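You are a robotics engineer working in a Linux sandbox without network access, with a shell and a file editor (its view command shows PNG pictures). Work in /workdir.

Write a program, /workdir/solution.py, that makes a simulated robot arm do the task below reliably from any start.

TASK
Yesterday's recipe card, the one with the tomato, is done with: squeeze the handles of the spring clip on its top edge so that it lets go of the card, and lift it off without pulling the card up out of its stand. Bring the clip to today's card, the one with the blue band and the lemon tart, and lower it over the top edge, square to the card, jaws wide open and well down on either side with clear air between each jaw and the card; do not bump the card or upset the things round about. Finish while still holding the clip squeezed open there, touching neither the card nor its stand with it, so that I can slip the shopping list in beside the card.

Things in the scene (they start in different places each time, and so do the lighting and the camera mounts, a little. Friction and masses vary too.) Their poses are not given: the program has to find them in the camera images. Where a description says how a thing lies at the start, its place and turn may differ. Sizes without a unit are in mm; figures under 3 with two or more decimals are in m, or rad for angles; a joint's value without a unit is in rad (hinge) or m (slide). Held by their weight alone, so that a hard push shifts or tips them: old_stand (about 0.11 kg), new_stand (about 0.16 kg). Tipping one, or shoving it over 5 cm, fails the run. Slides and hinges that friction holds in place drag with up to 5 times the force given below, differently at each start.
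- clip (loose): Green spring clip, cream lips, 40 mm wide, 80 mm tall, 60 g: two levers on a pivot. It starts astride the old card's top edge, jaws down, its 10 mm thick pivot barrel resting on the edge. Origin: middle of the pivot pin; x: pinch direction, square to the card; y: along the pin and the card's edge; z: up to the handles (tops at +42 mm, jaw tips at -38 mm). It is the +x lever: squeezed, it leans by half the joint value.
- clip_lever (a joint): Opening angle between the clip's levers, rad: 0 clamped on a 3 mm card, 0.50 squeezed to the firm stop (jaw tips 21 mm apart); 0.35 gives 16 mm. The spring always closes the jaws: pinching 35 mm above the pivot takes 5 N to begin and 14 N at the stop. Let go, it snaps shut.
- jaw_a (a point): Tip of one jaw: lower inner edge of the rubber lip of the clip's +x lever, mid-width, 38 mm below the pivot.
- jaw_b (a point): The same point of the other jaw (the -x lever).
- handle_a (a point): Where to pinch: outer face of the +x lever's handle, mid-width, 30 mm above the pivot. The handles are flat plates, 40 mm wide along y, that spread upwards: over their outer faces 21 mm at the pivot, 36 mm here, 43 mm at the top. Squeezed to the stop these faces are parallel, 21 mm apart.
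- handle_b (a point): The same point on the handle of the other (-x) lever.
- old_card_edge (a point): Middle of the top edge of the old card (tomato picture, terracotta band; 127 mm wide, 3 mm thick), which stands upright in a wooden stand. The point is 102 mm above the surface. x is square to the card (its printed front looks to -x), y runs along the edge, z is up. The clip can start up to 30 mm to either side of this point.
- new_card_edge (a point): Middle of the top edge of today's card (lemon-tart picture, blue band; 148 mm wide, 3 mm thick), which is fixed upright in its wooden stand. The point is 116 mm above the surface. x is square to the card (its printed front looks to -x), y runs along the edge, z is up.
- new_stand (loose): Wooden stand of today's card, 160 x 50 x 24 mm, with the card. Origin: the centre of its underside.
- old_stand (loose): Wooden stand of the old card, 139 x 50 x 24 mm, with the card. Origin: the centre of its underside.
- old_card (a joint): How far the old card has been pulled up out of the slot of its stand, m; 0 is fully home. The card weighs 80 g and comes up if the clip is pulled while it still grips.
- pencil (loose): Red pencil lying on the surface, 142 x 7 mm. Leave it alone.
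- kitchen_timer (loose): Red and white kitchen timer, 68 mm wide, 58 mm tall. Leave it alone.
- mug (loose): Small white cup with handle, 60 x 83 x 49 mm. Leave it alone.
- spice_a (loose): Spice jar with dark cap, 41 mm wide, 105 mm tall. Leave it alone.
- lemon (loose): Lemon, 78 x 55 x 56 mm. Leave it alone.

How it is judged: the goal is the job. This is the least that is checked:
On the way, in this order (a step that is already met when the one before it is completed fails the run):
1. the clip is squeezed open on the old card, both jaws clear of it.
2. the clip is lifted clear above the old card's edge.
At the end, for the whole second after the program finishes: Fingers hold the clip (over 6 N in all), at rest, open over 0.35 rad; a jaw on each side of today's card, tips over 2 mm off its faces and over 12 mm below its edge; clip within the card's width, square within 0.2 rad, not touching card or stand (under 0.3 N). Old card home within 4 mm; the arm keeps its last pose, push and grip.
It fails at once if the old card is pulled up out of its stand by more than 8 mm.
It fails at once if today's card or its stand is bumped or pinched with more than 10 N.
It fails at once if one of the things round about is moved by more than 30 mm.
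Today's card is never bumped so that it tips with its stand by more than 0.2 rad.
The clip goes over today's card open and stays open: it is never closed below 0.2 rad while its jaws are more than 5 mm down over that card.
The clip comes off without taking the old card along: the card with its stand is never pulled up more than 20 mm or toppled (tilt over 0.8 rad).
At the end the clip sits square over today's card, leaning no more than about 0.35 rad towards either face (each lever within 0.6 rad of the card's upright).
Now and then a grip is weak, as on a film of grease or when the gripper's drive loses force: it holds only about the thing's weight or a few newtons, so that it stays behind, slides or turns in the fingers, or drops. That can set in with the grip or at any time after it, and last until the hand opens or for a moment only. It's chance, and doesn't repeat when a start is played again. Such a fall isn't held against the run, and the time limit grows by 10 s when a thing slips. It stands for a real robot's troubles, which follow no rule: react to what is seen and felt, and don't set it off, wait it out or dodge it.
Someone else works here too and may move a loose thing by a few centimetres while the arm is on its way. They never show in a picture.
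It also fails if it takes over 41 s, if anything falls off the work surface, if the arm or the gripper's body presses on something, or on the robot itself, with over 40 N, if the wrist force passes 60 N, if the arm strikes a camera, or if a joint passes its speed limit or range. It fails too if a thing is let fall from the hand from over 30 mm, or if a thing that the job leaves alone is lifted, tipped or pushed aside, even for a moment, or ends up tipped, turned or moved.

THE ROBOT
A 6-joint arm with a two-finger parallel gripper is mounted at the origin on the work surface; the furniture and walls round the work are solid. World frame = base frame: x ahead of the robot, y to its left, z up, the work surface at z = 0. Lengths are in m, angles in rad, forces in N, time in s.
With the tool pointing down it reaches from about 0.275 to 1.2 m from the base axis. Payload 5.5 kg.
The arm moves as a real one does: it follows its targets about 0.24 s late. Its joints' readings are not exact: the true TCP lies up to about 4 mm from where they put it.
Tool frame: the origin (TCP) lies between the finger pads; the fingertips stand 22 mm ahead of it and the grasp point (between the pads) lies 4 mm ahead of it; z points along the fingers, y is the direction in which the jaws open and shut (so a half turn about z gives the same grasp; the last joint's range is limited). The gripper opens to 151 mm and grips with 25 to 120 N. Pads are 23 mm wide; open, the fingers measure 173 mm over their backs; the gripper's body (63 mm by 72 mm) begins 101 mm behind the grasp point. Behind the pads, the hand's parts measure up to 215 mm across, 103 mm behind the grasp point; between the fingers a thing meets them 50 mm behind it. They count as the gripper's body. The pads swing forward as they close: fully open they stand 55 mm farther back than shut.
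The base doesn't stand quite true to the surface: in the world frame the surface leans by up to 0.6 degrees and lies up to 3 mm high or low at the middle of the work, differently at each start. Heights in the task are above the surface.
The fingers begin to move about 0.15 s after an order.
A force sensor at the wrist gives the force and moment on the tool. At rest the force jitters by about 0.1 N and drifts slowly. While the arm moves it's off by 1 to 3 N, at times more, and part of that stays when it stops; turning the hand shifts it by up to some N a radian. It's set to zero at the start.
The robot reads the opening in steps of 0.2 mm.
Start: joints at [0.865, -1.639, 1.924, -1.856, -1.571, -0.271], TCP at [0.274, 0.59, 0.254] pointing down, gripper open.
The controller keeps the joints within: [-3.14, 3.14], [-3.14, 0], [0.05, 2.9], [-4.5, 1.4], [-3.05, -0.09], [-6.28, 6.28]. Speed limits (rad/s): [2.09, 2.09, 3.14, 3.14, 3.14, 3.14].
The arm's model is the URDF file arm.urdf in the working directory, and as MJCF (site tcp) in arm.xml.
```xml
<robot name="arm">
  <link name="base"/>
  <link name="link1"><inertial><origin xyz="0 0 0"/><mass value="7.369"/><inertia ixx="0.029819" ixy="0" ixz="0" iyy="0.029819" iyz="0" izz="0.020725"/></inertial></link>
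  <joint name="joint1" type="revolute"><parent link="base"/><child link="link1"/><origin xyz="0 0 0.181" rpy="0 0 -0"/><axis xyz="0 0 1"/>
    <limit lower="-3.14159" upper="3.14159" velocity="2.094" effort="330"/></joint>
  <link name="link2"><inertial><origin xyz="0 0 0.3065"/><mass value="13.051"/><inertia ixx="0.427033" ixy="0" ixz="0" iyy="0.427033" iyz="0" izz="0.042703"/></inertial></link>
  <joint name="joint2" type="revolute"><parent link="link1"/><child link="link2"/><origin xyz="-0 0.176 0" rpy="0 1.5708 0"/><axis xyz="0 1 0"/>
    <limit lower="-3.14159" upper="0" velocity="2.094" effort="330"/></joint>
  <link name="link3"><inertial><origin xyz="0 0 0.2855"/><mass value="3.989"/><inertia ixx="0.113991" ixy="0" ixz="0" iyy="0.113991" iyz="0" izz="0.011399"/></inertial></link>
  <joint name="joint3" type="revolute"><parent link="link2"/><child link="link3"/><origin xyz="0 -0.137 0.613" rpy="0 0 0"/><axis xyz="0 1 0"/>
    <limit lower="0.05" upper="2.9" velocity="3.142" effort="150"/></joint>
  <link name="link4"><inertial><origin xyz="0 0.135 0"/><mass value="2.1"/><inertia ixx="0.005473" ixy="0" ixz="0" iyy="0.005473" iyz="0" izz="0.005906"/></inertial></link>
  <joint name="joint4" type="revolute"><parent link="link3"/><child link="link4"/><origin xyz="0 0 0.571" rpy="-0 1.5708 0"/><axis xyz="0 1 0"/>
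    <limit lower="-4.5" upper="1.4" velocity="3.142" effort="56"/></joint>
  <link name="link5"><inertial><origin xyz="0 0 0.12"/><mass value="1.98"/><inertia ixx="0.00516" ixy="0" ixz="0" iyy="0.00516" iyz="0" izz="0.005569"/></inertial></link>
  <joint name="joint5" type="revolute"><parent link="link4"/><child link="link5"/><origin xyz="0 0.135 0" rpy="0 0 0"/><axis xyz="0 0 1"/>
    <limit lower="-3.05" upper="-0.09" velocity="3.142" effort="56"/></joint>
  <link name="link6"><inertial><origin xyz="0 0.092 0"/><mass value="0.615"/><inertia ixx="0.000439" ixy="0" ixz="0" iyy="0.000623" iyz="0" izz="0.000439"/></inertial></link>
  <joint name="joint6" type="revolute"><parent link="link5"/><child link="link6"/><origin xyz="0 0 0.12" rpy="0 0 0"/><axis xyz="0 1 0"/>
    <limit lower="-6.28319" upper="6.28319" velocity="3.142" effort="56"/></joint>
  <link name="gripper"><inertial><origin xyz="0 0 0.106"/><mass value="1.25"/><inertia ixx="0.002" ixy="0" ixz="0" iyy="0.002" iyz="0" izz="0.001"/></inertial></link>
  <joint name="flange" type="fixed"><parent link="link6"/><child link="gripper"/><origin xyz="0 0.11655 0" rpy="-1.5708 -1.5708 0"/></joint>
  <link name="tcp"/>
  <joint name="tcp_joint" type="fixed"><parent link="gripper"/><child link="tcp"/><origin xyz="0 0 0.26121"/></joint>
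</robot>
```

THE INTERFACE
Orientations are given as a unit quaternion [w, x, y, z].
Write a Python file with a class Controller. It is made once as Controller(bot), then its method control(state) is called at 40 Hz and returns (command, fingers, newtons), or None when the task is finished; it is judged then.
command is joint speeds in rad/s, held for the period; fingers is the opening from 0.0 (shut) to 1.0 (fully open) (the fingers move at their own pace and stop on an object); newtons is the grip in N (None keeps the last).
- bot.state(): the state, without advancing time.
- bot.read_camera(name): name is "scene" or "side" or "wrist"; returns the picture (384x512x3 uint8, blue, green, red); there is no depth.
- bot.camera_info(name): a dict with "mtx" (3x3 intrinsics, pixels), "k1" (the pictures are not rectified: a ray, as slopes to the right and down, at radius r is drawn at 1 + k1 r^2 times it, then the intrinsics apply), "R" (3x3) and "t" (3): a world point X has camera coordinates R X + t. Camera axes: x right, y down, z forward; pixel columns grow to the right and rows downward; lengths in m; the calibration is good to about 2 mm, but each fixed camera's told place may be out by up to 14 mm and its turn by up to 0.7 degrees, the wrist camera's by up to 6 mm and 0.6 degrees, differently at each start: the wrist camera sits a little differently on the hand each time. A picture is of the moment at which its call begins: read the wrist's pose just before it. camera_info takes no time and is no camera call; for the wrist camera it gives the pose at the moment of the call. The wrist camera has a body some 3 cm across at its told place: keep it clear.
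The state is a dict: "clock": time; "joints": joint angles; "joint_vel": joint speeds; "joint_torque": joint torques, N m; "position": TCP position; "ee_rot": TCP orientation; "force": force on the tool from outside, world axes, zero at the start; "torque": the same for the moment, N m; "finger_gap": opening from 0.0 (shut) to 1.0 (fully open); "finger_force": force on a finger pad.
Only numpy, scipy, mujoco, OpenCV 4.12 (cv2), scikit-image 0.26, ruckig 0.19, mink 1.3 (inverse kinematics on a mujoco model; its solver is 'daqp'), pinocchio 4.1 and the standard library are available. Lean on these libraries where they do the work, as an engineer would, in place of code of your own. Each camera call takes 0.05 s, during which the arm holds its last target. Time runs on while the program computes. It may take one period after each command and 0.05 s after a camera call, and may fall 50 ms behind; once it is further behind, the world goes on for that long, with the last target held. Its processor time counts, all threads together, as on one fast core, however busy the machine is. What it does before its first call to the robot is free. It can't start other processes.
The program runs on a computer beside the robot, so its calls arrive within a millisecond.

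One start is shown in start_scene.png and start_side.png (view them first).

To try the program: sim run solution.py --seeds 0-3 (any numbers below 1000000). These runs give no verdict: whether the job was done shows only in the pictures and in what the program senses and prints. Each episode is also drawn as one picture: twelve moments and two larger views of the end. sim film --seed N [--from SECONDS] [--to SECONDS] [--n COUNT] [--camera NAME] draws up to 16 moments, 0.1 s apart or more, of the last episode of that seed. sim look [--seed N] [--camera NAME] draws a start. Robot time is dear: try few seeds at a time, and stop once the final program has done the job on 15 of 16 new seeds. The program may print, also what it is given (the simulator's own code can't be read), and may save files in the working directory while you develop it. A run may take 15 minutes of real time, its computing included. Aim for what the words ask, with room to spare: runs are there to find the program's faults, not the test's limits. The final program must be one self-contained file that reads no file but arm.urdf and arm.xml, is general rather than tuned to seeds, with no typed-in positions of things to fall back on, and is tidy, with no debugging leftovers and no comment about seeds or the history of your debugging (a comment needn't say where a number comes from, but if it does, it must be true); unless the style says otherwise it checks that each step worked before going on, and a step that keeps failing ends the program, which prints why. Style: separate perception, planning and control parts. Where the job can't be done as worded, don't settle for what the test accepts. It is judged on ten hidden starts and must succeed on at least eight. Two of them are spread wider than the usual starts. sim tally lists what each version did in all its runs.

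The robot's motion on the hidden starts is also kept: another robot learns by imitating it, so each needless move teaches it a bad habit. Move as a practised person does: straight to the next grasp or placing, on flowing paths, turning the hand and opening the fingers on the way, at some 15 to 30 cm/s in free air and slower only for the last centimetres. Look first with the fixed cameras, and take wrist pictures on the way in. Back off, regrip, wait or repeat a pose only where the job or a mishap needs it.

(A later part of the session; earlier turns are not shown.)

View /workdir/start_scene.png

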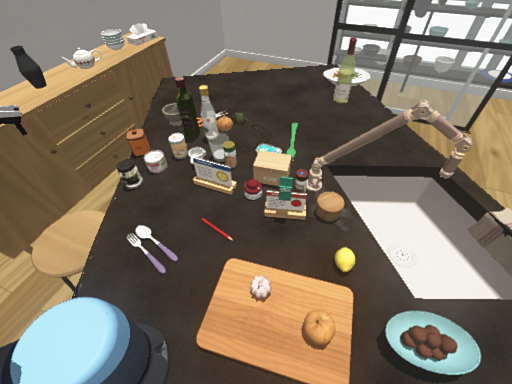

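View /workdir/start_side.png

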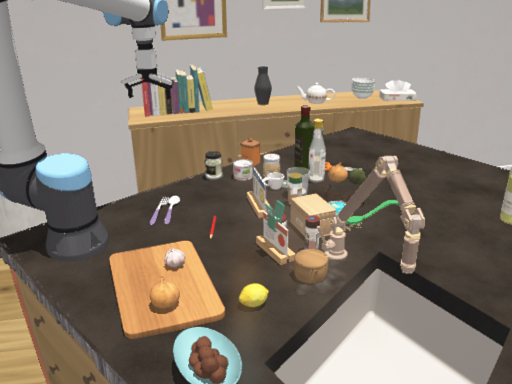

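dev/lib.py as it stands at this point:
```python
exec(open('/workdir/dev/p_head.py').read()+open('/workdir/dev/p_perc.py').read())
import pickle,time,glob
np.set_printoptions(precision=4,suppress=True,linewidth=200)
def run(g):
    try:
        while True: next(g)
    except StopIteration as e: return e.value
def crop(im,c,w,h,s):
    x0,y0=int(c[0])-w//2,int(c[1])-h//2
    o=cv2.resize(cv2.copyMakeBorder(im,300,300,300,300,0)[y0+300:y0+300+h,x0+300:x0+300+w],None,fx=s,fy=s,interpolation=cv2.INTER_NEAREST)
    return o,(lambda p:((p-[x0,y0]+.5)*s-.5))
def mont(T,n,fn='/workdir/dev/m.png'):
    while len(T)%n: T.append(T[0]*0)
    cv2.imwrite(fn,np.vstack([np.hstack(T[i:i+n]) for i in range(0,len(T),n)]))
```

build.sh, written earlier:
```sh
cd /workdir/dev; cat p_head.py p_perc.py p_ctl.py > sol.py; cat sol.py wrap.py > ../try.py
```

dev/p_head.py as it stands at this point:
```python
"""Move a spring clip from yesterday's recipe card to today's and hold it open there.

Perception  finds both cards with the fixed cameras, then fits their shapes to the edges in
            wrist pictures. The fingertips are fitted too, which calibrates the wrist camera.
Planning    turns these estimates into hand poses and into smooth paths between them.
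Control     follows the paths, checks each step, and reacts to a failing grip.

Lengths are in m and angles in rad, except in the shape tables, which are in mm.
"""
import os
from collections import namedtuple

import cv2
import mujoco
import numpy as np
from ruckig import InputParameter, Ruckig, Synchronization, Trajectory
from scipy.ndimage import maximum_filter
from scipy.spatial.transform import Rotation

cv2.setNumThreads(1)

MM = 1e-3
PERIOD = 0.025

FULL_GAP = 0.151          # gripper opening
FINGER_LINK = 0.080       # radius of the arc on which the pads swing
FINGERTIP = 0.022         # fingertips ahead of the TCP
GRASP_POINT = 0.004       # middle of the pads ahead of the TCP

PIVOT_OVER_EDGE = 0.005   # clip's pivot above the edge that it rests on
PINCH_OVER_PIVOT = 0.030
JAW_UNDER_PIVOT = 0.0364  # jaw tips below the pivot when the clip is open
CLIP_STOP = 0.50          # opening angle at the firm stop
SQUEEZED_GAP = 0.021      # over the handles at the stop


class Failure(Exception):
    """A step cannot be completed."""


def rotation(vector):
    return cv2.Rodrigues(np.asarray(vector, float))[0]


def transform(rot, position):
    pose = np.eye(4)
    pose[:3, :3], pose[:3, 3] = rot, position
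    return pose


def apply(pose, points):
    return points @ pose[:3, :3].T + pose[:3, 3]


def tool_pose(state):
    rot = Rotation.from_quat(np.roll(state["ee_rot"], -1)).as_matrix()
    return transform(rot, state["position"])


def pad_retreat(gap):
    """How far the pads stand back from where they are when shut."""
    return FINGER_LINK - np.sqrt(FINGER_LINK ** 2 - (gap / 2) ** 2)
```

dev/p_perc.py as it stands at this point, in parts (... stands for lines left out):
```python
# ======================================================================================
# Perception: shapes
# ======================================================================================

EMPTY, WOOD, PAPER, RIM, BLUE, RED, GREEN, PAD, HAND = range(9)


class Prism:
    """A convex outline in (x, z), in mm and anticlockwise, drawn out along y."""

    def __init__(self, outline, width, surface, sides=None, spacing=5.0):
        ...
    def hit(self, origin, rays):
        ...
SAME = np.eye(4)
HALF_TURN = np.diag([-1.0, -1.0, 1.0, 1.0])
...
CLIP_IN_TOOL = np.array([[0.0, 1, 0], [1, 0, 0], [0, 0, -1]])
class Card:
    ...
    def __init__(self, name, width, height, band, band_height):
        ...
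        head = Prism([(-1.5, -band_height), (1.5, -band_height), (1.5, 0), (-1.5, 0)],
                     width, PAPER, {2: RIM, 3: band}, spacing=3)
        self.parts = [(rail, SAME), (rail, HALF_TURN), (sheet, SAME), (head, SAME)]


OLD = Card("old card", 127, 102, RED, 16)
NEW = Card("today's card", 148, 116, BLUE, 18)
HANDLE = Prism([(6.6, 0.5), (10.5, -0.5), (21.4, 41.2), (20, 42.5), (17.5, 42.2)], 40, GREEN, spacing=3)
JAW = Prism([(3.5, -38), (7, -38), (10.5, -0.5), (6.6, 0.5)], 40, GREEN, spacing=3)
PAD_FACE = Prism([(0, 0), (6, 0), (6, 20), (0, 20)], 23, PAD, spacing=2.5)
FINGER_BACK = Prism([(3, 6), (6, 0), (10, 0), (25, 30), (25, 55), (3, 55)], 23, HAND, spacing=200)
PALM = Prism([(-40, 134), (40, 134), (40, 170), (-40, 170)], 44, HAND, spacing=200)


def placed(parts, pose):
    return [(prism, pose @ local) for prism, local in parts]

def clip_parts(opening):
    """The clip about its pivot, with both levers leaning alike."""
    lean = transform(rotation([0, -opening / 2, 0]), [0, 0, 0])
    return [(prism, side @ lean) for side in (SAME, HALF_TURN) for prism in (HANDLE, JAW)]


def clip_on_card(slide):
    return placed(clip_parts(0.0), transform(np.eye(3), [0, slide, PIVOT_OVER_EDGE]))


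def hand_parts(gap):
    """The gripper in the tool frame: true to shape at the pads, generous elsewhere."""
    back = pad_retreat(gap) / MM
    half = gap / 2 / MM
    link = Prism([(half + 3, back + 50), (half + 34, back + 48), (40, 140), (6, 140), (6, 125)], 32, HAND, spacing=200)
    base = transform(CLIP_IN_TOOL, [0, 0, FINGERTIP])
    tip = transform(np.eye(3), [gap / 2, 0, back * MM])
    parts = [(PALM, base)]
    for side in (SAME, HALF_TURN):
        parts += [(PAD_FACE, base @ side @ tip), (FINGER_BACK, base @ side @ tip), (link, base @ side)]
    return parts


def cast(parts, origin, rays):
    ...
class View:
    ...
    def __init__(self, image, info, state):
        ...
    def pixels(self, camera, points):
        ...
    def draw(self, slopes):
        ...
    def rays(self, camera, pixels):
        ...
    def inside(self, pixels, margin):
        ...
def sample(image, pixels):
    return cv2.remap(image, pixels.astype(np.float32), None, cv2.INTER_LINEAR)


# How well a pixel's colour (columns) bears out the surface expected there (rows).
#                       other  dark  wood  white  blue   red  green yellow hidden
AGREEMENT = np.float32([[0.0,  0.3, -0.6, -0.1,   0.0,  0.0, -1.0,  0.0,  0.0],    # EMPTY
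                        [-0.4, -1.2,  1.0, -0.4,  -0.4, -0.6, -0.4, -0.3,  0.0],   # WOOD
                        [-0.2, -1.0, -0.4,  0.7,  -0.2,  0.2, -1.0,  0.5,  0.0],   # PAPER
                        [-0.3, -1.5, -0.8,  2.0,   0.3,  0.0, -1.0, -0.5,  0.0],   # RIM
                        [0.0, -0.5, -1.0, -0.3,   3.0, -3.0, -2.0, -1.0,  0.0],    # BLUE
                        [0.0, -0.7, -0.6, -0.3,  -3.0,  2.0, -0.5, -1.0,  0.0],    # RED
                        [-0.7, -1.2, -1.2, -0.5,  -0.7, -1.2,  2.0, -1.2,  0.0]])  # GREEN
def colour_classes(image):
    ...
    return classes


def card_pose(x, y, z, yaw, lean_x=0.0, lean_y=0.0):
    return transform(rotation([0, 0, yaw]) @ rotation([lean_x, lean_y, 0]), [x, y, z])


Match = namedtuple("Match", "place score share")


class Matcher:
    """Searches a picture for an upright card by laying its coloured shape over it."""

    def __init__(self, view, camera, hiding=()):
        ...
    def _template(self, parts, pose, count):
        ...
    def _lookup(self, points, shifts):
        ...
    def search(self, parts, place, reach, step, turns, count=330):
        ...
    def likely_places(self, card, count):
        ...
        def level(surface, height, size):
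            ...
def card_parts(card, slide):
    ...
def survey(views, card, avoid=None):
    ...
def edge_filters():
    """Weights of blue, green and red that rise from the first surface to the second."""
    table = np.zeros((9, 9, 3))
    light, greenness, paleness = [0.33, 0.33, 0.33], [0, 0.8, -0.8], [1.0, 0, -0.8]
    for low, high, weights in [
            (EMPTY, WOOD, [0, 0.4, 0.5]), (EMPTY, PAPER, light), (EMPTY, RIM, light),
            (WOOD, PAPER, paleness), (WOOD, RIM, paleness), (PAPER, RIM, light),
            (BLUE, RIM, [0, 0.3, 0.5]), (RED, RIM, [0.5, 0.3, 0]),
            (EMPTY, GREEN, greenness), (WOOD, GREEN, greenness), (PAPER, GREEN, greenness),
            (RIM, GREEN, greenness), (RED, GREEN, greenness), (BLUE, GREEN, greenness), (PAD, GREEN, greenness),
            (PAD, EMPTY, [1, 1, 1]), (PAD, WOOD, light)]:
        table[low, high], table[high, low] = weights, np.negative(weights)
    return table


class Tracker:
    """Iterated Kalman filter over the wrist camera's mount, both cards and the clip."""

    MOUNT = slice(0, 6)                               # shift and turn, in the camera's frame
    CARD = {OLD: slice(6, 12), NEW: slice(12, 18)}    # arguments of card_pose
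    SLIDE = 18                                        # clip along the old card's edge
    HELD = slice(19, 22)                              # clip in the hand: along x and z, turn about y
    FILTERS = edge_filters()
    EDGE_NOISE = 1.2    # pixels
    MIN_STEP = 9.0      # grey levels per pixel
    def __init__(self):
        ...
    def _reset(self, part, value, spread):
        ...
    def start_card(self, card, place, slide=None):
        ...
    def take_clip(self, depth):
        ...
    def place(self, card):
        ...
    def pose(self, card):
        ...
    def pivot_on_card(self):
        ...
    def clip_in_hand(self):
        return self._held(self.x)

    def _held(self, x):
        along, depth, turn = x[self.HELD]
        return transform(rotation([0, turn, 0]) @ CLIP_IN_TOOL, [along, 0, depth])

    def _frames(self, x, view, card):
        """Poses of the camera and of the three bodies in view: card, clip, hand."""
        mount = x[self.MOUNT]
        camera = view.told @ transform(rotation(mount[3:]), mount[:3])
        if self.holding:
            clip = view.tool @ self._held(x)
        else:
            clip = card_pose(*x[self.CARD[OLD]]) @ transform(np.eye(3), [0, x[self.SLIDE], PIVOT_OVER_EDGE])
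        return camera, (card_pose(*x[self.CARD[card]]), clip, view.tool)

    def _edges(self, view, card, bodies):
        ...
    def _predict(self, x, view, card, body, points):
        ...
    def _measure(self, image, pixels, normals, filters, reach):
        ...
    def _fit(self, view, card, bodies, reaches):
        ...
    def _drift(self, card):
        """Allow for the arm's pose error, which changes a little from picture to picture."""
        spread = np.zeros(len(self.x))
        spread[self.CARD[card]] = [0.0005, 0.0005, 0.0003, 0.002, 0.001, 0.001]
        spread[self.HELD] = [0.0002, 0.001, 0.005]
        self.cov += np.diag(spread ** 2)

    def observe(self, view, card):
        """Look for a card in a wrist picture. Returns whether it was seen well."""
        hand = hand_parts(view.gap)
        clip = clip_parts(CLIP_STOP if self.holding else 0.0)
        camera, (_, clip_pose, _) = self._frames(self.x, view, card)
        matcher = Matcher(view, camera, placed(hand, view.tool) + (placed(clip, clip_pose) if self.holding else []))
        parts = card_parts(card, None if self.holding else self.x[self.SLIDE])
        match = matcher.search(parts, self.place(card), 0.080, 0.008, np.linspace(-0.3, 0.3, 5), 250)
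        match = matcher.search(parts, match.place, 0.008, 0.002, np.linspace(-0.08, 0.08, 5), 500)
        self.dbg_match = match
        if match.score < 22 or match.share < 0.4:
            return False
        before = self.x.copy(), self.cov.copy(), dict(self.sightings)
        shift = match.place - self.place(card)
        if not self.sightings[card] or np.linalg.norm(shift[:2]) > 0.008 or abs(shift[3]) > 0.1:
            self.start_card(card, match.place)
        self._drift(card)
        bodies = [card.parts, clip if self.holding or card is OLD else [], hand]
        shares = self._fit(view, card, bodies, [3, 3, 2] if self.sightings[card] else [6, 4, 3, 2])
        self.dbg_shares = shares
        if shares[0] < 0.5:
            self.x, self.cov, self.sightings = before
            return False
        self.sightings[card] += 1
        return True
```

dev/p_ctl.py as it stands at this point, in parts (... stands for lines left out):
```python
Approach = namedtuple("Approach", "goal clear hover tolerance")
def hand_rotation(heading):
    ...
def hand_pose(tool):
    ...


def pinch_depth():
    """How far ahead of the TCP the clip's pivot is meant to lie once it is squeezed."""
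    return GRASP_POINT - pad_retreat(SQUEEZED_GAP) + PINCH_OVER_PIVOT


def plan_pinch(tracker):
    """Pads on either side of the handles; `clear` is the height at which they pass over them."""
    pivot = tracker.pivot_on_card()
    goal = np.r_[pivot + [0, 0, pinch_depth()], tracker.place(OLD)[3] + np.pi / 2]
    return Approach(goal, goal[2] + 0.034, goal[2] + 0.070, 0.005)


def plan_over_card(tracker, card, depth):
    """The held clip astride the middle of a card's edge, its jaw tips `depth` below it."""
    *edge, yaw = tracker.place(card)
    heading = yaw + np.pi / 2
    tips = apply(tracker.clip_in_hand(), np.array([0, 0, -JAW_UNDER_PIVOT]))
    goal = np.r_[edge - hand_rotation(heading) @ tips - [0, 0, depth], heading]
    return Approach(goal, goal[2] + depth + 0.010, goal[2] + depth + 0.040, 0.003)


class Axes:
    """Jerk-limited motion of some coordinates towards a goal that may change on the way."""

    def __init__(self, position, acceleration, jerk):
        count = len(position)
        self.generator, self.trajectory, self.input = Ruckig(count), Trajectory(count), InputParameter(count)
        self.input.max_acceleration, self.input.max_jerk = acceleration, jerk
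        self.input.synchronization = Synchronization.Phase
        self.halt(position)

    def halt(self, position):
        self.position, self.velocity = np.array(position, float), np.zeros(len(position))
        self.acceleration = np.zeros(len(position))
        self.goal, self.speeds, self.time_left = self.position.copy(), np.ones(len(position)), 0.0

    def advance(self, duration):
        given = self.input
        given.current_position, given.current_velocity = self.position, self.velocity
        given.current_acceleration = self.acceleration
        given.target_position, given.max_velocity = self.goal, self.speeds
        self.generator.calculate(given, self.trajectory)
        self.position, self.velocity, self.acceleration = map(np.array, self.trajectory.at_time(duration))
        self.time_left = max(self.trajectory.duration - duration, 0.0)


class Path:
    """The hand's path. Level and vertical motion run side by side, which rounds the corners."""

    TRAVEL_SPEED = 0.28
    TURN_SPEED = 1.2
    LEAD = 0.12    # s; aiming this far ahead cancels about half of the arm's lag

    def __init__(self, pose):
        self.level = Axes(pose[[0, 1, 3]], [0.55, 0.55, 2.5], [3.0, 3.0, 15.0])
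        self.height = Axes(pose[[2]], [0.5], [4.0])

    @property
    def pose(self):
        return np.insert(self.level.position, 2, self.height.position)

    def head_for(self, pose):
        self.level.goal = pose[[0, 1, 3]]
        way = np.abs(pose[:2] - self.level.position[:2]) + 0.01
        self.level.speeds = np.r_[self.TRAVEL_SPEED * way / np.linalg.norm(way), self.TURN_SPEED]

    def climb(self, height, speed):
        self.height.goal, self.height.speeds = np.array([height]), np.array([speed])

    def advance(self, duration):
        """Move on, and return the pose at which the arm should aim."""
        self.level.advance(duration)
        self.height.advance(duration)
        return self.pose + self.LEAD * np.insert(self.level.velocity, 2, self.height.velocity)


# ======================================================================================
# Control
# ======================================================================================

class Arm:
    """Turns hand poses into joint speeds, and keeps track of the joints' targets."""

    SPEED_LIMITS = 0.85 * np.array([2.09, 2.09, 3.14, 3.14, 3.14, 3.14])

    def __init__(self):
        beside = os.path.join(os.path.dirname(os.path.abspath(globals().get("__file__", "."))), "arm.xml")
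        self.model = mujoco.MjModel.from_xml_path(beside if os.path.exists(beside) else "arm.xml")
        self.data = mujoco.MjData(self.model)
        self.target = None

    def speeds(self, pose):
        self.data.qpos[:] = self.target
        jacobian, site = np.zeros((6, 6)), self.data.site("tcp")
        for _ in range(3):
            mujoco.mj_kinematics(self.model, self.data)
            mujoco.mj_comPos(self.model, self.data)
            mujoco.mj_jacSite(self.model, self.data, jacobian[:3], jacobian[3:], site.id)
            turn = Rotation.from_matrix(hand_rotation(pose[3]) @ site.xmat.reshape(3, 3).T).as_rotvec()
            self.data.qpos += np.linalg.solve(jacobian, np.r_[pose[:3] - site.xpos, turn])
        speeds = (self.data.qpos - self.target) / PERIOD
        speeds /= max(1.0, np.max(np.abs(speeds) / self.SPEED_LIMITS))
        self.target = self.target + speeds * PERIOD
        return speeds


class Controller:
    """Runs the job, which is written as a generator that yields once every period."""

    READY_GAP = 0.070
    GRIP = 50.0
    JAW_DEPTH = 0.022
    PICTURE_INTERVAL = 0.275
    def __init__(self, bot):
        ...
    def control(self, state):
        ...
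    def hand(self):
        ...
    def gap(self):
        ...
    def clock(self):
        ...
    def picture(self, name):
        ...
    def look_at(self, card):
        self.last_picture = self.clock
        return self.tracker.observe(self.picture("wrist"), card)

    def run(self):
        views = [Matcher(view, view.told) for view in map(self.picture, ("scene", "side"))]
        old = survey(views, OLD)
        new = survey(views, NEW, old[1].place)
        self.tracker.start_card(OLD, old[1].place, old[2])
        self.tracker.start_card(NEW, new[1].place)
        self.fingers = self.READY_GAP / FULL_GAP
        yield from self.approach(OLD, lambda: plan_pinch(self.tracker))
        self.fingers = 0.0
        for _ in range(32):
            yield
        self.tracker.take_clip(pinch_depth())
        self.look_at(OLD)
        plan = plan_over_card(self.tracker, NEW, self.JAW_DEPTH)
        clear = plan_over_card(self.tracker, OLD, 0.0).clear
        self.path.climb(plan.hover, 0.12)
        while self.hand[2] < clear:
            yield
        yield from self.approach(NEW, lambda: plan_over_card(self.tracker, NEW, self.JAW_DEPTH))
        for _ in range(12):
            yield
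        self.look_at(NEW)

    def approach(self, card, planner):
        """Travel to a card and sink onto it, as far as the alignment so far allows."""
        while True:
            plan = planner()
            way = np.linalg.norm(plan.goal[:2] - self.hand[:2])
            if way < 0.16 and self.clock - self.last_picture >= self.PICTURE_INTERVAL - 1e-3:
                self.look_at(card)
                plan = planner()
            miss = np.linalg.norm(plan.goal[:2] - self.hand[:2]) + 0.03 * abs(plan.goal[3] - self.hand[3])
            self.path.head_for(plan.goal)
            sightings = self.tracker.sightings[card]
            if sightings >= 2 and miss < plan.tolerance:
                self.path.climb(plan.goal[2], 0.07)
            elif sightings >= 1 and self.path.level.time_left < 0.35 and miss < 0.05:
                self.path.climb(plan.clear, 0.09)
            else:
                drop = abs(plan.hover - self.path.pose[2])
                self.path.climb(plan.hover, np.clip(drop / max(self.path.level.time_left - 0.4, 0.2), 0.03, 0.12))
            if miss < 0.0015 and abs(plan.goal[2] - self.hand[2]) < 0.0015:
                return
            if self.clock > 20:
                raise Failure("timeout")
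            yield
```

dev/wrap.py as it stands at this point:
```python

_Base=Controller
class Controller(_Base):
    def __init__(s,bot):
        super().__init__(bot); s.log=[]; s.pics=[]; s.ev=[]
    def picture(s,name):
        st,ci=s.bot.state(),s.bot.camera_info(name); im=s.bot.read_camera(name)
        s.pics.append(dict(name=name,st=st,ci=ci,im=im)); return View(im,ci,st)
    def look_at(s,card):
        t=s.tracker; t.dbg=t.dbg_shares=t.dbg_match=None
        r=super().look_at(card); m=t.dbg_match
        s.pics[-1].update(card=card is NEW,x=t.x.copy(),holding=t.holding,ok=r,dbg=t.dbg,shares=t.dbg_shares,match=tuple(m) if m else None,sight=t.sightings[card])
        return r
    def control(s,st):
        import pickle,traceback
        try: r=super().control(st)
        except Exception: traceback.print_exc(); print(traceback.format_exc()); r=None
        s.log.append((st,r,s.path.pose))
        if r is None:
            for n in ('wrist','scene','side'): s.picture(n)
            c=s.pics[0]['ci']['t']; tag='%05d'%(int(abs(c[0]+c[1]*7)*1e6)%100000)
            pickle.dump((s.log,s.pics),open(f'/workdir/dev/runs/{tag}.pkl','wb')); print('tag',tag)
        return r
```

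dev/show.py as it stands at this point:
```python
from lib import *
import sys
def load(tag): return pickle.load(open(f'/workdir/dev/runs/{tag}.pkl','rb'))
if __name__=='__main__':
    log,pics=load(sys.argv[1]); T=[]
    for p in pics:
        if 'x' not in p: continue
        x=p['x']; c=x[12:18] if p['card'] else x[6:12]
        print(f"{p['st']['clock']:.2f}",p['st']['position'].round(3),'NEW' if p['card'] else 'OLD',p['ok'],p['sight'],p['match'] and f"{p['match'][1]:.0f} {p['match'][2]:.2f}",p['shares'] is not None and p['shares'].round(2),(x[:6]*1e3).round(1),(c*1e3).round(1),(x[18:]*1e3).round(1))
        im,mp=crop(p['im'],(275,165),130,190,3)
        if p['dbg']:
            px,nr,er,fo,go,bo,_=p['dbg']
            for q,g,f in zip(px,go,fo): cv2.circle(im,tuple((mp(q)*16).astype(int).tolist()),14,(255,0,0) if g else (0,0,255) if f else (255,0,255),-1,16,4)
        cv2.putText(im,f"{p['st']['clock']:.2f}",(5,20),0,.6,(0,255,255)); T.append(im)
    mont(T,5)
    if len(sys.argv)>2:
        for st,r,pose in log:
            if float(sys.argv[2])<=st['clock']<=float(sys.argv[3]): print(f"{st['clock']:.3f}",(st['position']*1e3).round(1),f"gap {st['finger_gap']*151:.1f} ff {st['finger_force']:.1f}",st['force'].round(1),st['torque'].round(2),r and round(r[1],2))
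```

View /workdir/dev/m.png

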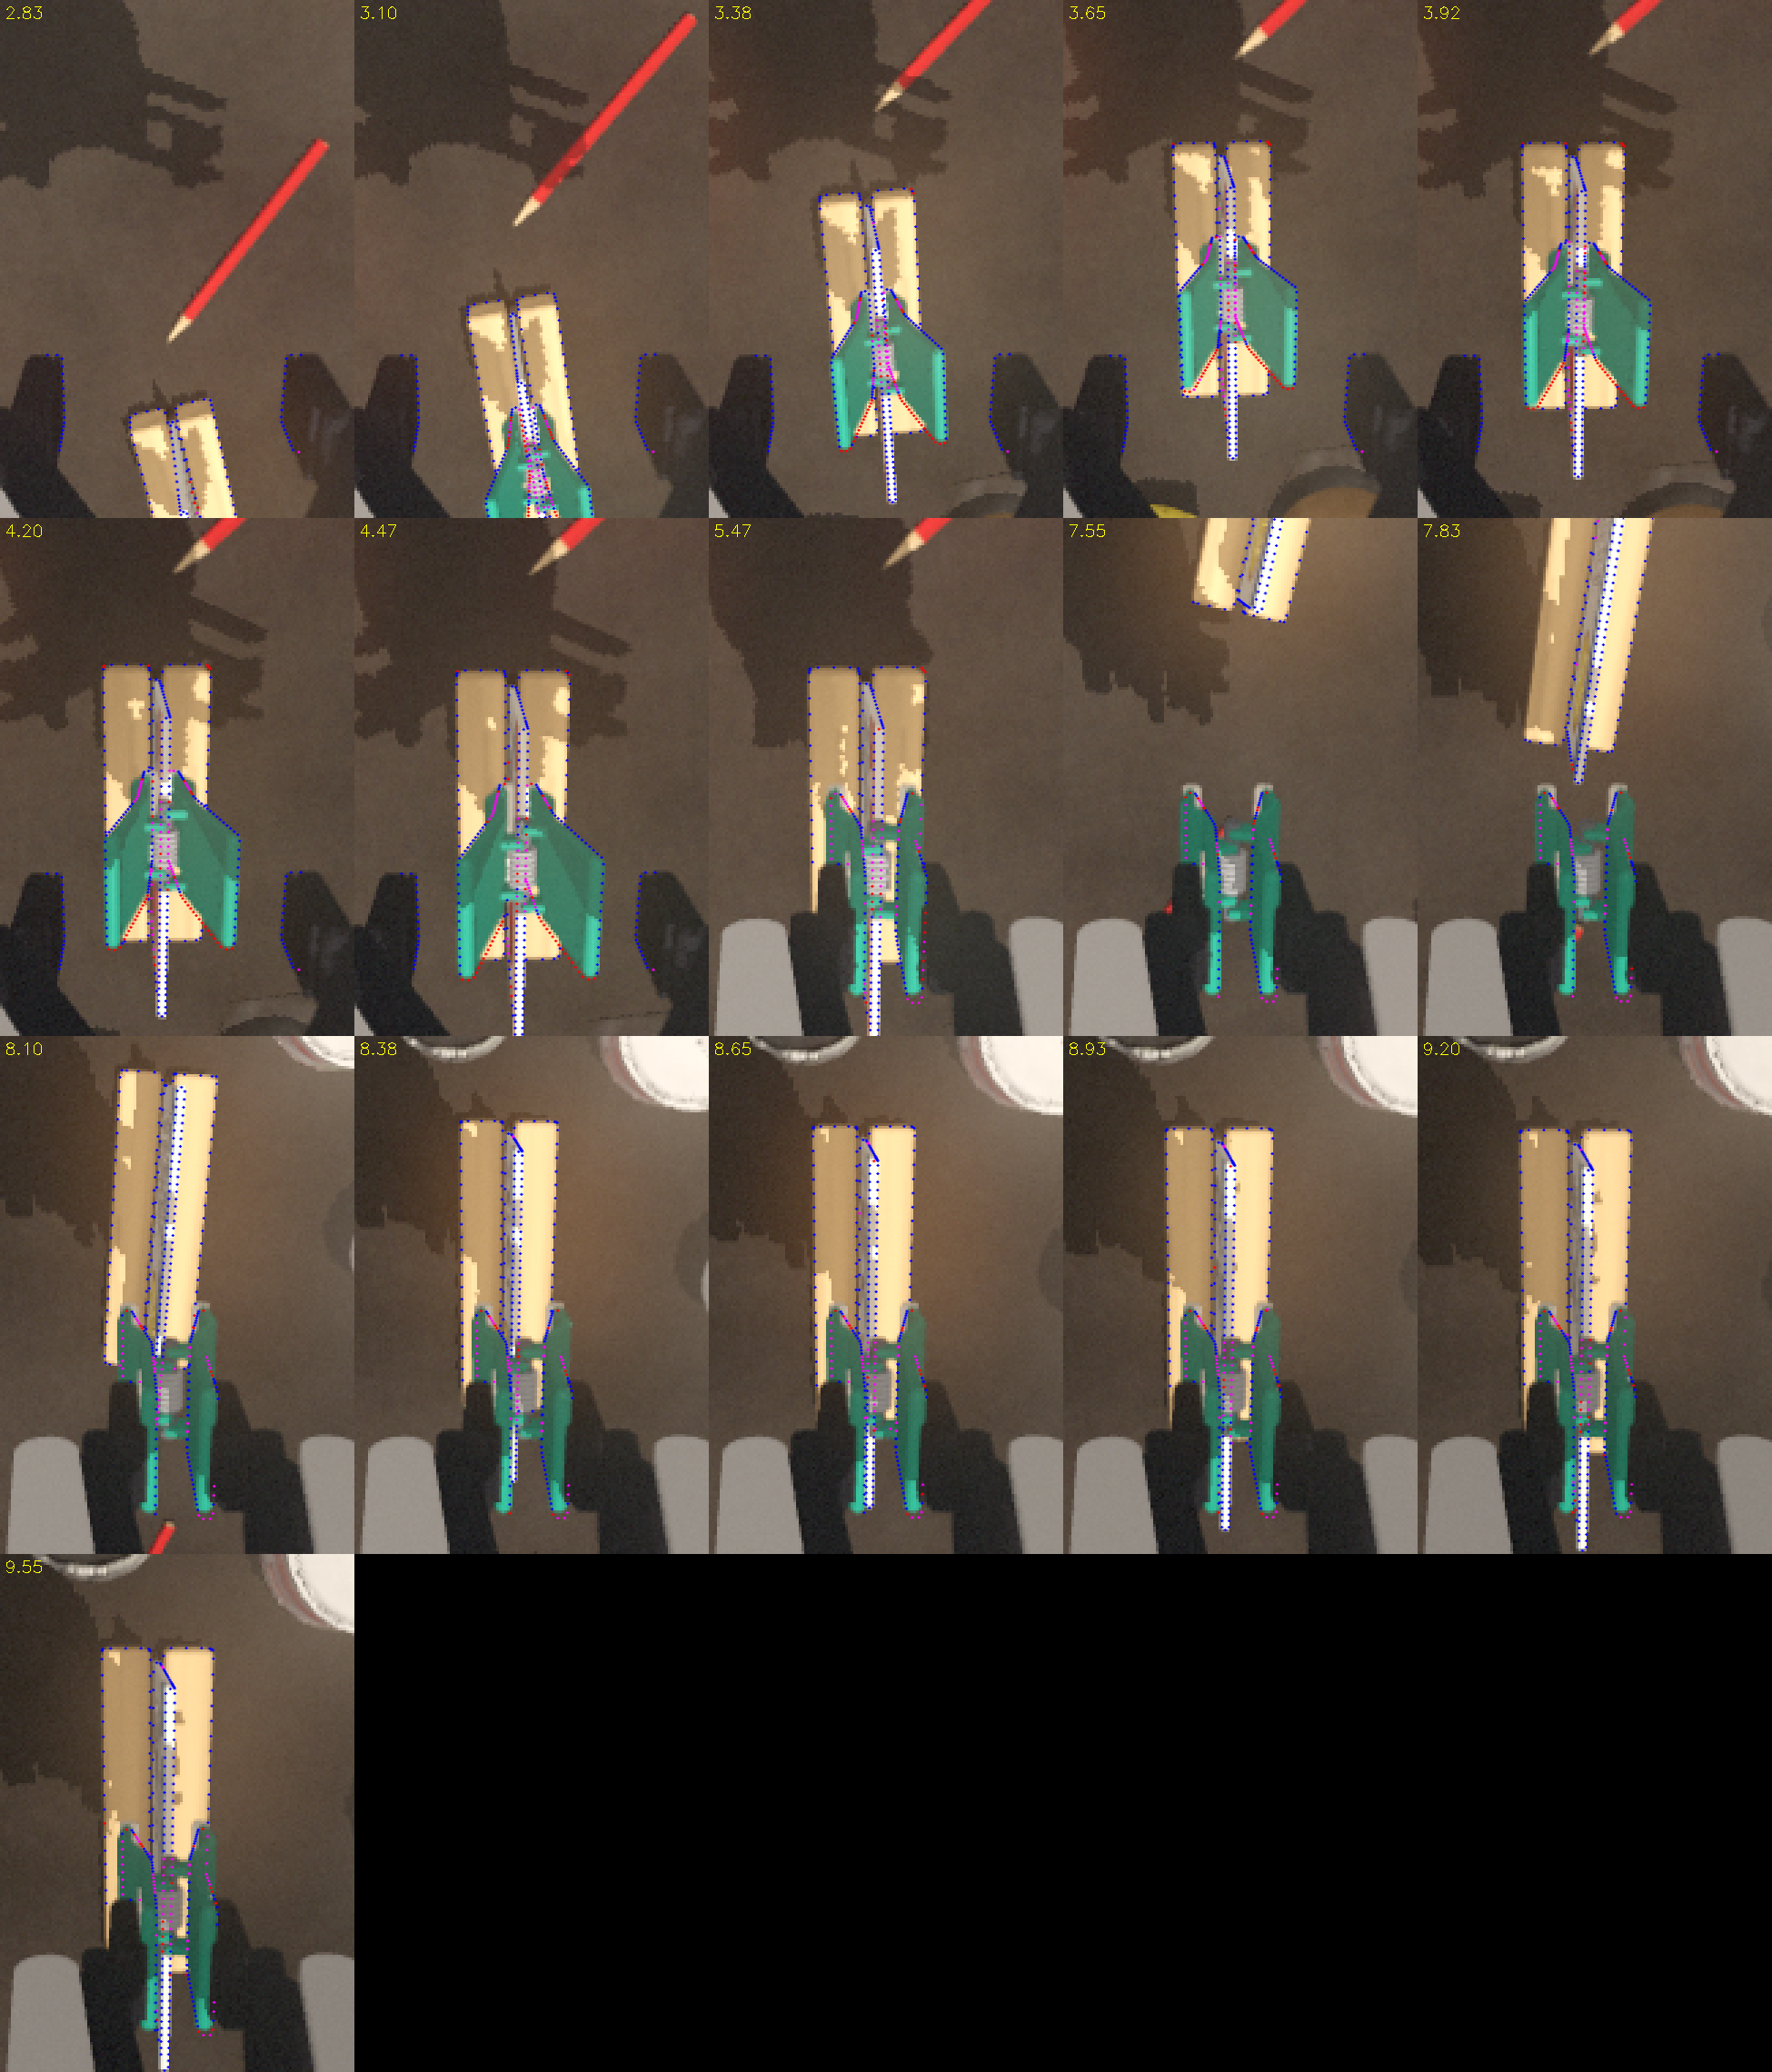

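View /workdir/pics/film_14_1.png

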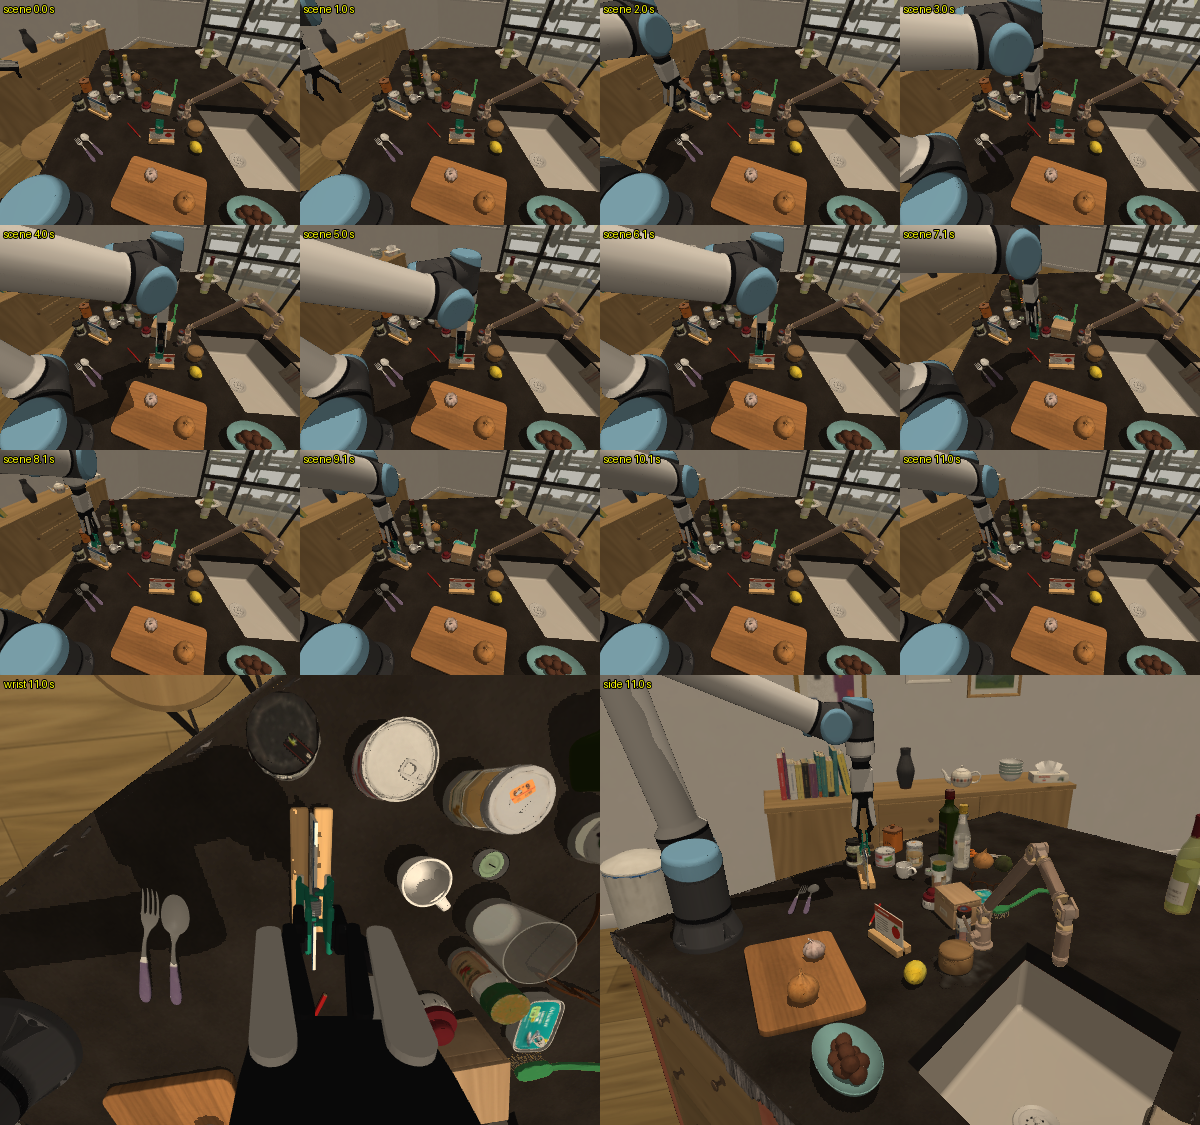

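```bash
cd /workdir/dev; cat > fitclip.py <<'E'
from lib import *
from show import load
from scipy.optimize import least_squares
log,pics=load('00226'); P=[p for p in pics if 'x' in p]
x0=P[6]['x']; xs=P[-1]['x']
views=[(View(p['im'],p['ci'],p['st']),False,x0) for p in (P[2],P[4],P[6])]+[(View(p['im'],p['ci'],p['st']),True,xs) for p in (P[8],P[9])]
_,ex=pickle.load(open('ex.pkl','rb')); W=[View(p[4],p[3],p[2]) for p in ex if p[0]=='wrist']
views+=[(W[i],False,x0) for i in (5,7,13,14)]
def bar(a,b,t,w):
    a,b=np.array(a),np.array(b); d=(b-a)/np.linalg.norm(b-a); n=np.array([d[1],-d[0]])*t
    return Prism([a-n,a,b,b-n],w,GREEN,spacing=200)
def shape(p):
    tx,tz,px,kx,kz,jx,jz,t,w=p[:9]
    return [bar((px,0),(tx,tz),t,w),bar((kx,kz),(px,0),t,w),bar((jx,jz),(kx,kz),t,w)]
S=4
def scene(p,i):
    v,h,x=views[i]; tr=Tracker(); tr.holding=h; x=x.copy()
    if h: x[19:22]=[p[10]*MM,p[11]*MM,0]
    cam,(card,clip,tool)=tr._frames(x,v,OLD)
    if not h: clip=clip@transform(np.eye(3),np.array([p[12+2*i],p[13+2*i],0])*MM)
    lean=transform(rotation([0,-(p[9]*.01 if h else 0)/2,0]),[0,0,0])
    parts=placed([(q,s@lean) for s in (SAME,HALF_TURN) for q in shape(p)],clip)
    oth=placed([(Prism([(-6,-5),(6,-5),(6,7),(-6,7)],36,HAND,spacing=200),SAME)],clip)+placed(hand_parts(v.gap),tool)+([] if h else placed(OLD.parts,card))
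    return v,cam,clip,parts,oth
p0=np.r_[21.5,42,10.5,11,-20,7,-38,4,40,50,0.4,35,np.zeros(18)]
D=[]
for i in range(len(views)):
    v,cam,clip,parts,oth=scene(p0,i); c=v.pixels(cam,clip[:3,3]).astype(int)
    g=np.stack(np.meshgrid(np.arange(-45*S,45*S),np.arange(-45*S,55*S)),-1)
    px=(g+.5)/S-.5+c; rays=v.rays(cam,px.reshape(-1,2))
    im=v.image[c[1]-45:c[1]+55,c[0]-45:c[0]+45].astype(float)
    gr=np.clip(((im[...,1]-im[...,2])/(im[...,1]+10)+.1)/.42,0,1)
    do,so=cast(oth,cam[:3,3],rays); D.append((rays,gr,do,so,im))
def render(p,i):
    v,cam,clip,parts,oth=scene(p,i); rays,gr,do,so,im=D[i]
    d,s=cast(parts,cam[:3,3],rays); m=(d<do).reshape(100*S,90*S).astype(np.float32)
    return m
IGN=[]
for i in range(len(views)):
    m=render(p0,i); so=D[i][3].reshape(m.shape)
    IGN.append(cv2.resize((((so==HAND)|(so==PAD))&(m==0)).astype(np.float32),(90,100),interpolation=cv2.INTER_AREA)>0)
def res(p):
    return np.concatenate([((cv2.GaussianBlur(cv2.resize(render(p,i),(90,100),interpolation=cv2.INTER_AREA)-D[i][1].astype(np.float32),(0,0),.6))*~IGN[i]).ravel() for i in range(len(views))]+[(p-p0)*np.r_[[.05]*12,[.2]*18]])
p=p0.copy()
for it in range(5):
    r=res(p); J=np.array([(res(p+.4*e)-res(p-.4*e))/.8 if k<12 else (res(p+.3*e)-r)/.3 for k,e in enumerate(np.eye(30))]).T
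    p-=np.linalg.solve(J.T@J+.1*np.eye(30),J.T@r); print((r**2).sum(),p[:12].round(2),flush=True)
print(p[12:].round(1))
T=[]
for i in range(len(views)):
    im=cv2.resize(D[i][4].astype(np.uint8),None,fx=S,fy=S,interpolation=cv2.INTER_CUBIC); m=render(p,i).astype(np.uint8)
    im[(m-cv2.erode(m,np.ones((2,2))))>0]=(255,0,255); T.append(im)
mont(T,5)
E
time python fitclip.py
```

View /workdir/dev/m.png

```text
777.5272293190897 [ 21.8   42.69  10.5   11.97 -18.39   7.59 -36.99   3.98  38.91  52.64   1.95  35.25]
383.73709175291424 [ 21.9   42.71  10.62  12.51 -18.9    8.12 -36.19   4.13  38.23  53.1    2.72  35.86]
299.26778705320874 [ 21.93  42.61  10.56  12.74 -18.21   8.12 -36.5    4.1   38.13  53.75   2.97  35.59]
292.52753134207165 [ 21.94  42.51  10.58  12.69 -18.2    8.14 -36.71   4.1   38.16  54.07   2.91  35.59]
290.06137407487586 [ 21.94  42.4   10.63  12.58 -18.78   8.28 -36.55   4.15  38.18  53.86   2.65  36.04]
[ 0.3  0.4  0.1  0.7 -0.1  0.7  0.   0.   0.   0.   0.1  0.6 -0.3  0.7  2.9  1.4  1.3  1.3]

real	1m34.556s
user	6m4.985s
sys	0m9.030s
```

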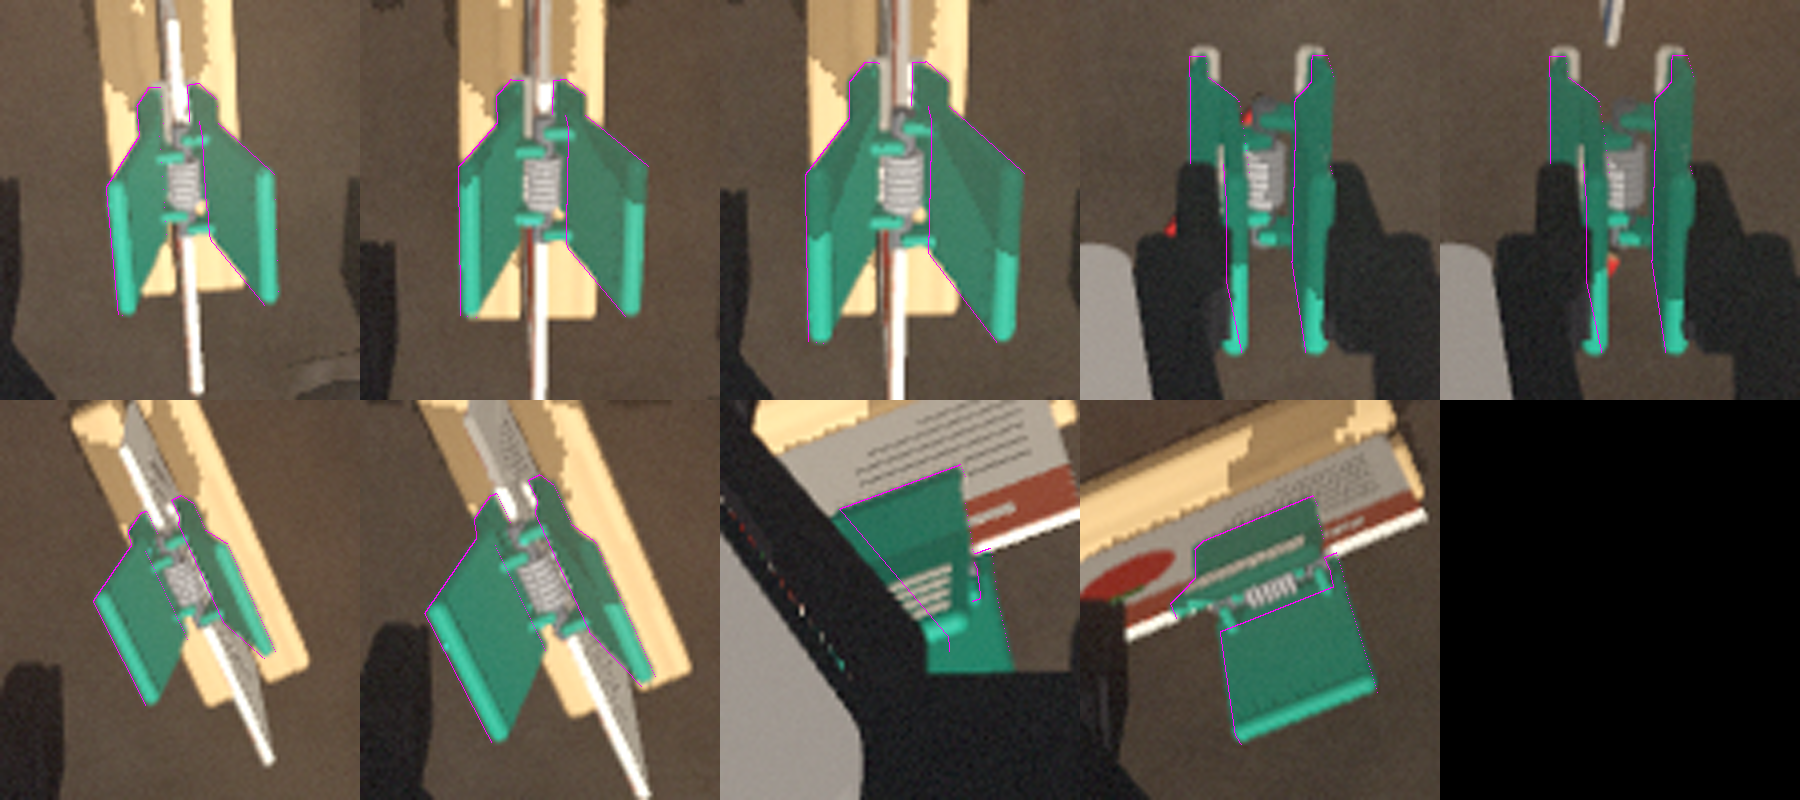

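```bash
cd /workdir/dev; python - <<'E'
s=open('p_head.py').read()
s=s.replace("""CLIP_STOP = 0.50          # opening angle at the firm stop
""","""CLIP_OPEN = 0.52          # opening angle when pressed against the stop
HANDLE_TOP = 0.042        # above the pivot, at rest
REST_GAP = 0.043          # over the handle tops at rest
""")
open('p_head.py','w').write(s)
s=open('p_perc.py').read()
s=s.replace("PAD, HAND = range(9)","PAD, IGNORED = range(9)").replace("HAND,","IGNORED,").replace("!= HAND","!= IGNORED")
a=s.index("HANDLE = Prism"); b=s.index("PAD_FACE =")
s=s[:a]+'''LEVER = [Prism([(6.6, 0), (10.6, 0), (21.8, 42), (20.3, 43), (17.9, 43)], 39, GREEN, spacing=4),
         Prism([(8.5, -18.6), (12.6, -18.6), (10.6, 0), (6.6, 0)], 39, GREEN, spacing=4),
         Prism([(4.2, -36), (8.2, -36.8), (12.6, -18.6), (8.5, -18.6)], 39, GREEN, spacing=4),
         Prism([(1.5, -38), (5.5, -38), (5.5, -28), (1.5, -28)], 39, PAPER, spacing=4)]
HINGE = Prism([(-6, -5), (6, -5), (6, 7), (-6, 7)], 38, IGNORED, spacing=200)
'''+s[b:]
s=s.replace("return [(prism, side @ lean) for side in (SAME, HALF_TURN) for prism in (HANDLE, JAW)]","return [(HINGE, SAME)] + [(prism, side @ lean) for side in (SAME, HALF_TURN) for prism in LEVER]")
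s=s.replace('''-1.2,  2.0, -1.2,  0.0]])  # GREEN''','''-1.2,  2.0, -1.2,  0.0],   # GREEN
                        [0.0] * 9,                                                 # PAD
                        [0.0] * 9])                                                # IGNORED''')
s=s.replace('''def hand_parts(gap):
    """The gripper in the tool frame: true to shape at the pads, generous elsewhere."""
''','''def hand_parts(gap, loaded=False):
    """The gripper in the tool frame: true to shape at unloaded pads, generous elsewhere."""
''').replace("parts += [(PAD_FACE, base","parts += [(LOADED_PAD if loaded else FREE_PAD, base")
s=s.replace("PAD_FACE = Prism([(0, 0), (6, 0), (6, 20), (0, 20)], 23, PAD, spacing=2.5)","""FREE_PAD = Prism([(0, 0), (7, 0), (7, 20), (0, 20)], 23, PAD, spacing=2.5)
LOADED_PAD = Prism([(0, -1), (7, -1), (7, 40), (0, 40)], 24, IGNORED, spacing=200)""").replace("[(3, 6), (6, 0), (10, 0)","[(3, 6), (7, 0), (10, 0)")
s=s.replace("hand = hand_parts(view.gap)","hand = hand_parts(SQUEEZED_GAP, True) if self.holding else hand_parts(view.gap)").replace("CLIP_STOP","CLIP_OPEN")
s=s.replace('''    def observe(self''','''    def find_held_clip(self, view):
        """Check the clip's green silhouette, and search afresh if it has slid or turned in the fingers.

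        Returns the overlap of the expected silhouette with the seen one, from 0 to 1.
        """
        camera, _ = self._frames(self.x, view, OLD)
        green = colour_classes(view.image) == 6
        corners = np.array([apply(at, prism.corners)[np.arange(10) % len(prism.corners)]
                            for prism, at in clip_parts(CLIP_OPEN) if prism.surfaces[0] == GREEN])
        centre = view.pixels(camera, apply(view.tool, np.array([0, 0, 0.02]))).astype(int)
        origin, size = np.maximum(centre - [35, 70], 0), (140, 70)

        def silhouette(shapes):
            mask = np.zeros(size, np.uint8)
            for shape in shapes:
                outline = cv2.convexHull(np.int32((view.pixels(camera, shape) - origin) * 16))
                cv2.fillConvexPoly(mask, outline, 1, shift=4)
            return mask > 0

        fingers = placed(hand_parts(SQUEEZED_GAP + 0.004, True), view.tool)
        visible = ~silhouette(apply(at, prism.corners) for prism, at in fingers)
        seen = green[origin[1]:origin[1] + size[0], origin[0]:origin[0] + size[1]] & visible

        def overlap(held):
            expected = silhouette(apply(view.tool @ held_pose(*held), corners)) & visible
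            return (expected & seen).sum() / max((expected | seen).sum(), 1)

        best = held = self.x[self.HELD].copy()
        score = first = overlap(held)
        for scale in (4, 2, 1):
            while True:
                tries = best + scale * self.SLIP_STEPS
                scores = [overlap(guess) for guess in tries]
                if max(scores) <= score + 0.005:
                    break
                best, score = tries[np.argmax(scores)], max(scores)
        self.dbg_iou = (first, score, best)
        if score > first + 0.08:
            self._reset(self.HELD, best, [0.002, 0.003, 0.05])
            return score
        return first

    def observe(self''')
s=s.replace('''    FILTERS = edge''','''    SLIP_STEPS = np.vstack([np.eye(3), -np.eye(3)]) * [0.001, 0.002, 0.03]
    FILTERS = edge''')
s=s.replace('''        return self._held(self.x)

    def _held(self, x):
        along, depth, turn = x[self.HELD]
        return transform(rotation([0, turn, 0]) @ CLIP_IN_TOOL, [along, 0, depth])
''','''        return held_pose(*self.x[self.HELD])
''').replace("self._held(x)","held_pose(*x[self.HELD])")
s=s.replace('''Match = named''','''def held_pose(along, depth, turn):
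    """The clip in the tool frame: shifted along x, its pivot ahead by depth, turned about the pinch."""
    turned = transform(rotation([0, turn, 0]), [0, 0, GRASP_POINT])
    return turned @ transform(CLIP_IN_TOOL, [along, 0, depth - GRASP_POINT])


Match = named''')
s=s.replace("[0.0002, 0.001, 0.005]","[0.0002, 0.0007, 0.002]")
open('p_perc.py','w').write(s)

s=open('p_ctl.py').read()
s=s.replace('''def plan_pinch''','''def squeeze_rise(gap):
    """How far the hand must rise while it closes to gap, so as not to press the clip down.

    The handle tops swing up about the pivot, and the pads swing forward.
    """
    gap = np.clip(gap, SQUEEZED_GAP, REST_GAP)
    top = np.sqrt(HANDLE_TOP ** 2 + (REST_GAP ** 2 - gap ** 2) / 4)
    return top - HANDLE_TOP + pad_retreat(REST_GAP) - pad_retreat(gap)


def plan_pinch''')
s=s.replace("pivot + [0, 0, pinch_depth()]","pivot + [0, 0, pinch_depth() - squeeze_rise(SQUEEZED_GAP)]").replace("goal[2] + 0.034, goal[2] + 0.070","goal[2] + 0.038, goal[2] + 0.074")
s=s.replace("GRIP = 50.0","GRIP = 40.0")
s=s.replace('''        self.fingers = 0.0
        for _ in range(32):
            yield
''','''        yield from self.squeeze()
''')
s=s.replace('''        return self.tracker.observe(self.picture("wrist"), card)''','''        view = self.picture("wrist")
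        if self.tracker.holding:
            self.tracker.find_held_clip(view)
        return self.tracker.observe(view, card)''')
s=s.replace('''    def approach(''','''    def squeeze(self):
        """Close on the handles and press them together, rising with them. Returns whether the clip opened."""
        base, start = self.path.height.goal[0], self.clock
        while self.clock - start < 1.5:
            elapsed = self.clock - start
            order = REST_GAP + 0.003 - 0.045 * max(elapsed - 0.1, 0.0)
            self.fingers = order / FULL_GAP if order > SQUEEZED_GAP - 0.004 else 0.0
            self.path.climb(base + squeeze_rise(max(order, self.gap - 0.010)), 0.03)
            if self.gap < SQUEEZED_GAP + 0.002 and self.state["finger_force"] > 0.6 * self.GRIP:
                return True
            yield
        return False

    def approach(''')
open('p_ctl.py','w').write(s)
s=open('wrap.py').read()
s=s.replace("t.dbg=t.dbg_shares","t.dbg_iou=t.dbg=t.dbg_shares").replace("ok=r,","ok=r,iou=t.dbg_iou,")
open('wrap.py','w').write(s)
s=open('show.py').read()
s=s.replace("(x[18:]*1e3).round(1))","(x[18:]*1e3).round(1),p.get('iou') and np.r_[p['iou'][0],p['iou'][1],p['iou'][2]*1e3].round(2))")
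open('show.py','w').write(s)
E
sh build.sh; cd ..; sim run try.py --seeds 2-5
```

```text
seed 2: ran (11.87 s, 0.09 s of it while the program computed)
  peaks (forces smoothed over 0.04 s; joint_speed as a share of its limit): {'wrist_N': 6.06, 'joint_speed': 0.35}; upsets: ['new_stand was moved 19 mm at 8.6 s']
  printed:
    tag 86573
seed 3: ran (10.07 s, 0.1 s of it while the program computed)
  peaks (forces smoothed over 0.04 s; joint_speed as a share of its limit): {'wrist_N': 6.79, 'joint_speed': 0.27}; upsets: ['new_stand was moved 25 mm at 6.4 s']
  printed:
    tag 60549
seed 4: ran (11.62 s, 0.1 s of it while the program computed)
  peaks (forces smoothed over 0.04 s; joint_speed as a share of its limit): {'wrist_N': 5.01, 'joint_speed': 0.33}
  printed:
    tag 60106
seed 5: ran (9.42 s, 0.1 s of it while the program computed)
  peaks (forces smoothed over 0.04 s; joint_speed as a share of its limit): {'wrist_N': 5.13, 'joint_speed': 0.27}
  printed:
    tag 04794
seed 2 drawn, picture: /workdir/pics/film_18_2.png
seed 3 drawn, picture: /workdir/pics/film_18_3.png
seed 4 drawn, picture: /workdir/pics/film_18_4.png
seed 5 drawn, picture: /workdir/pics/film_18_5.png
4 run
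```

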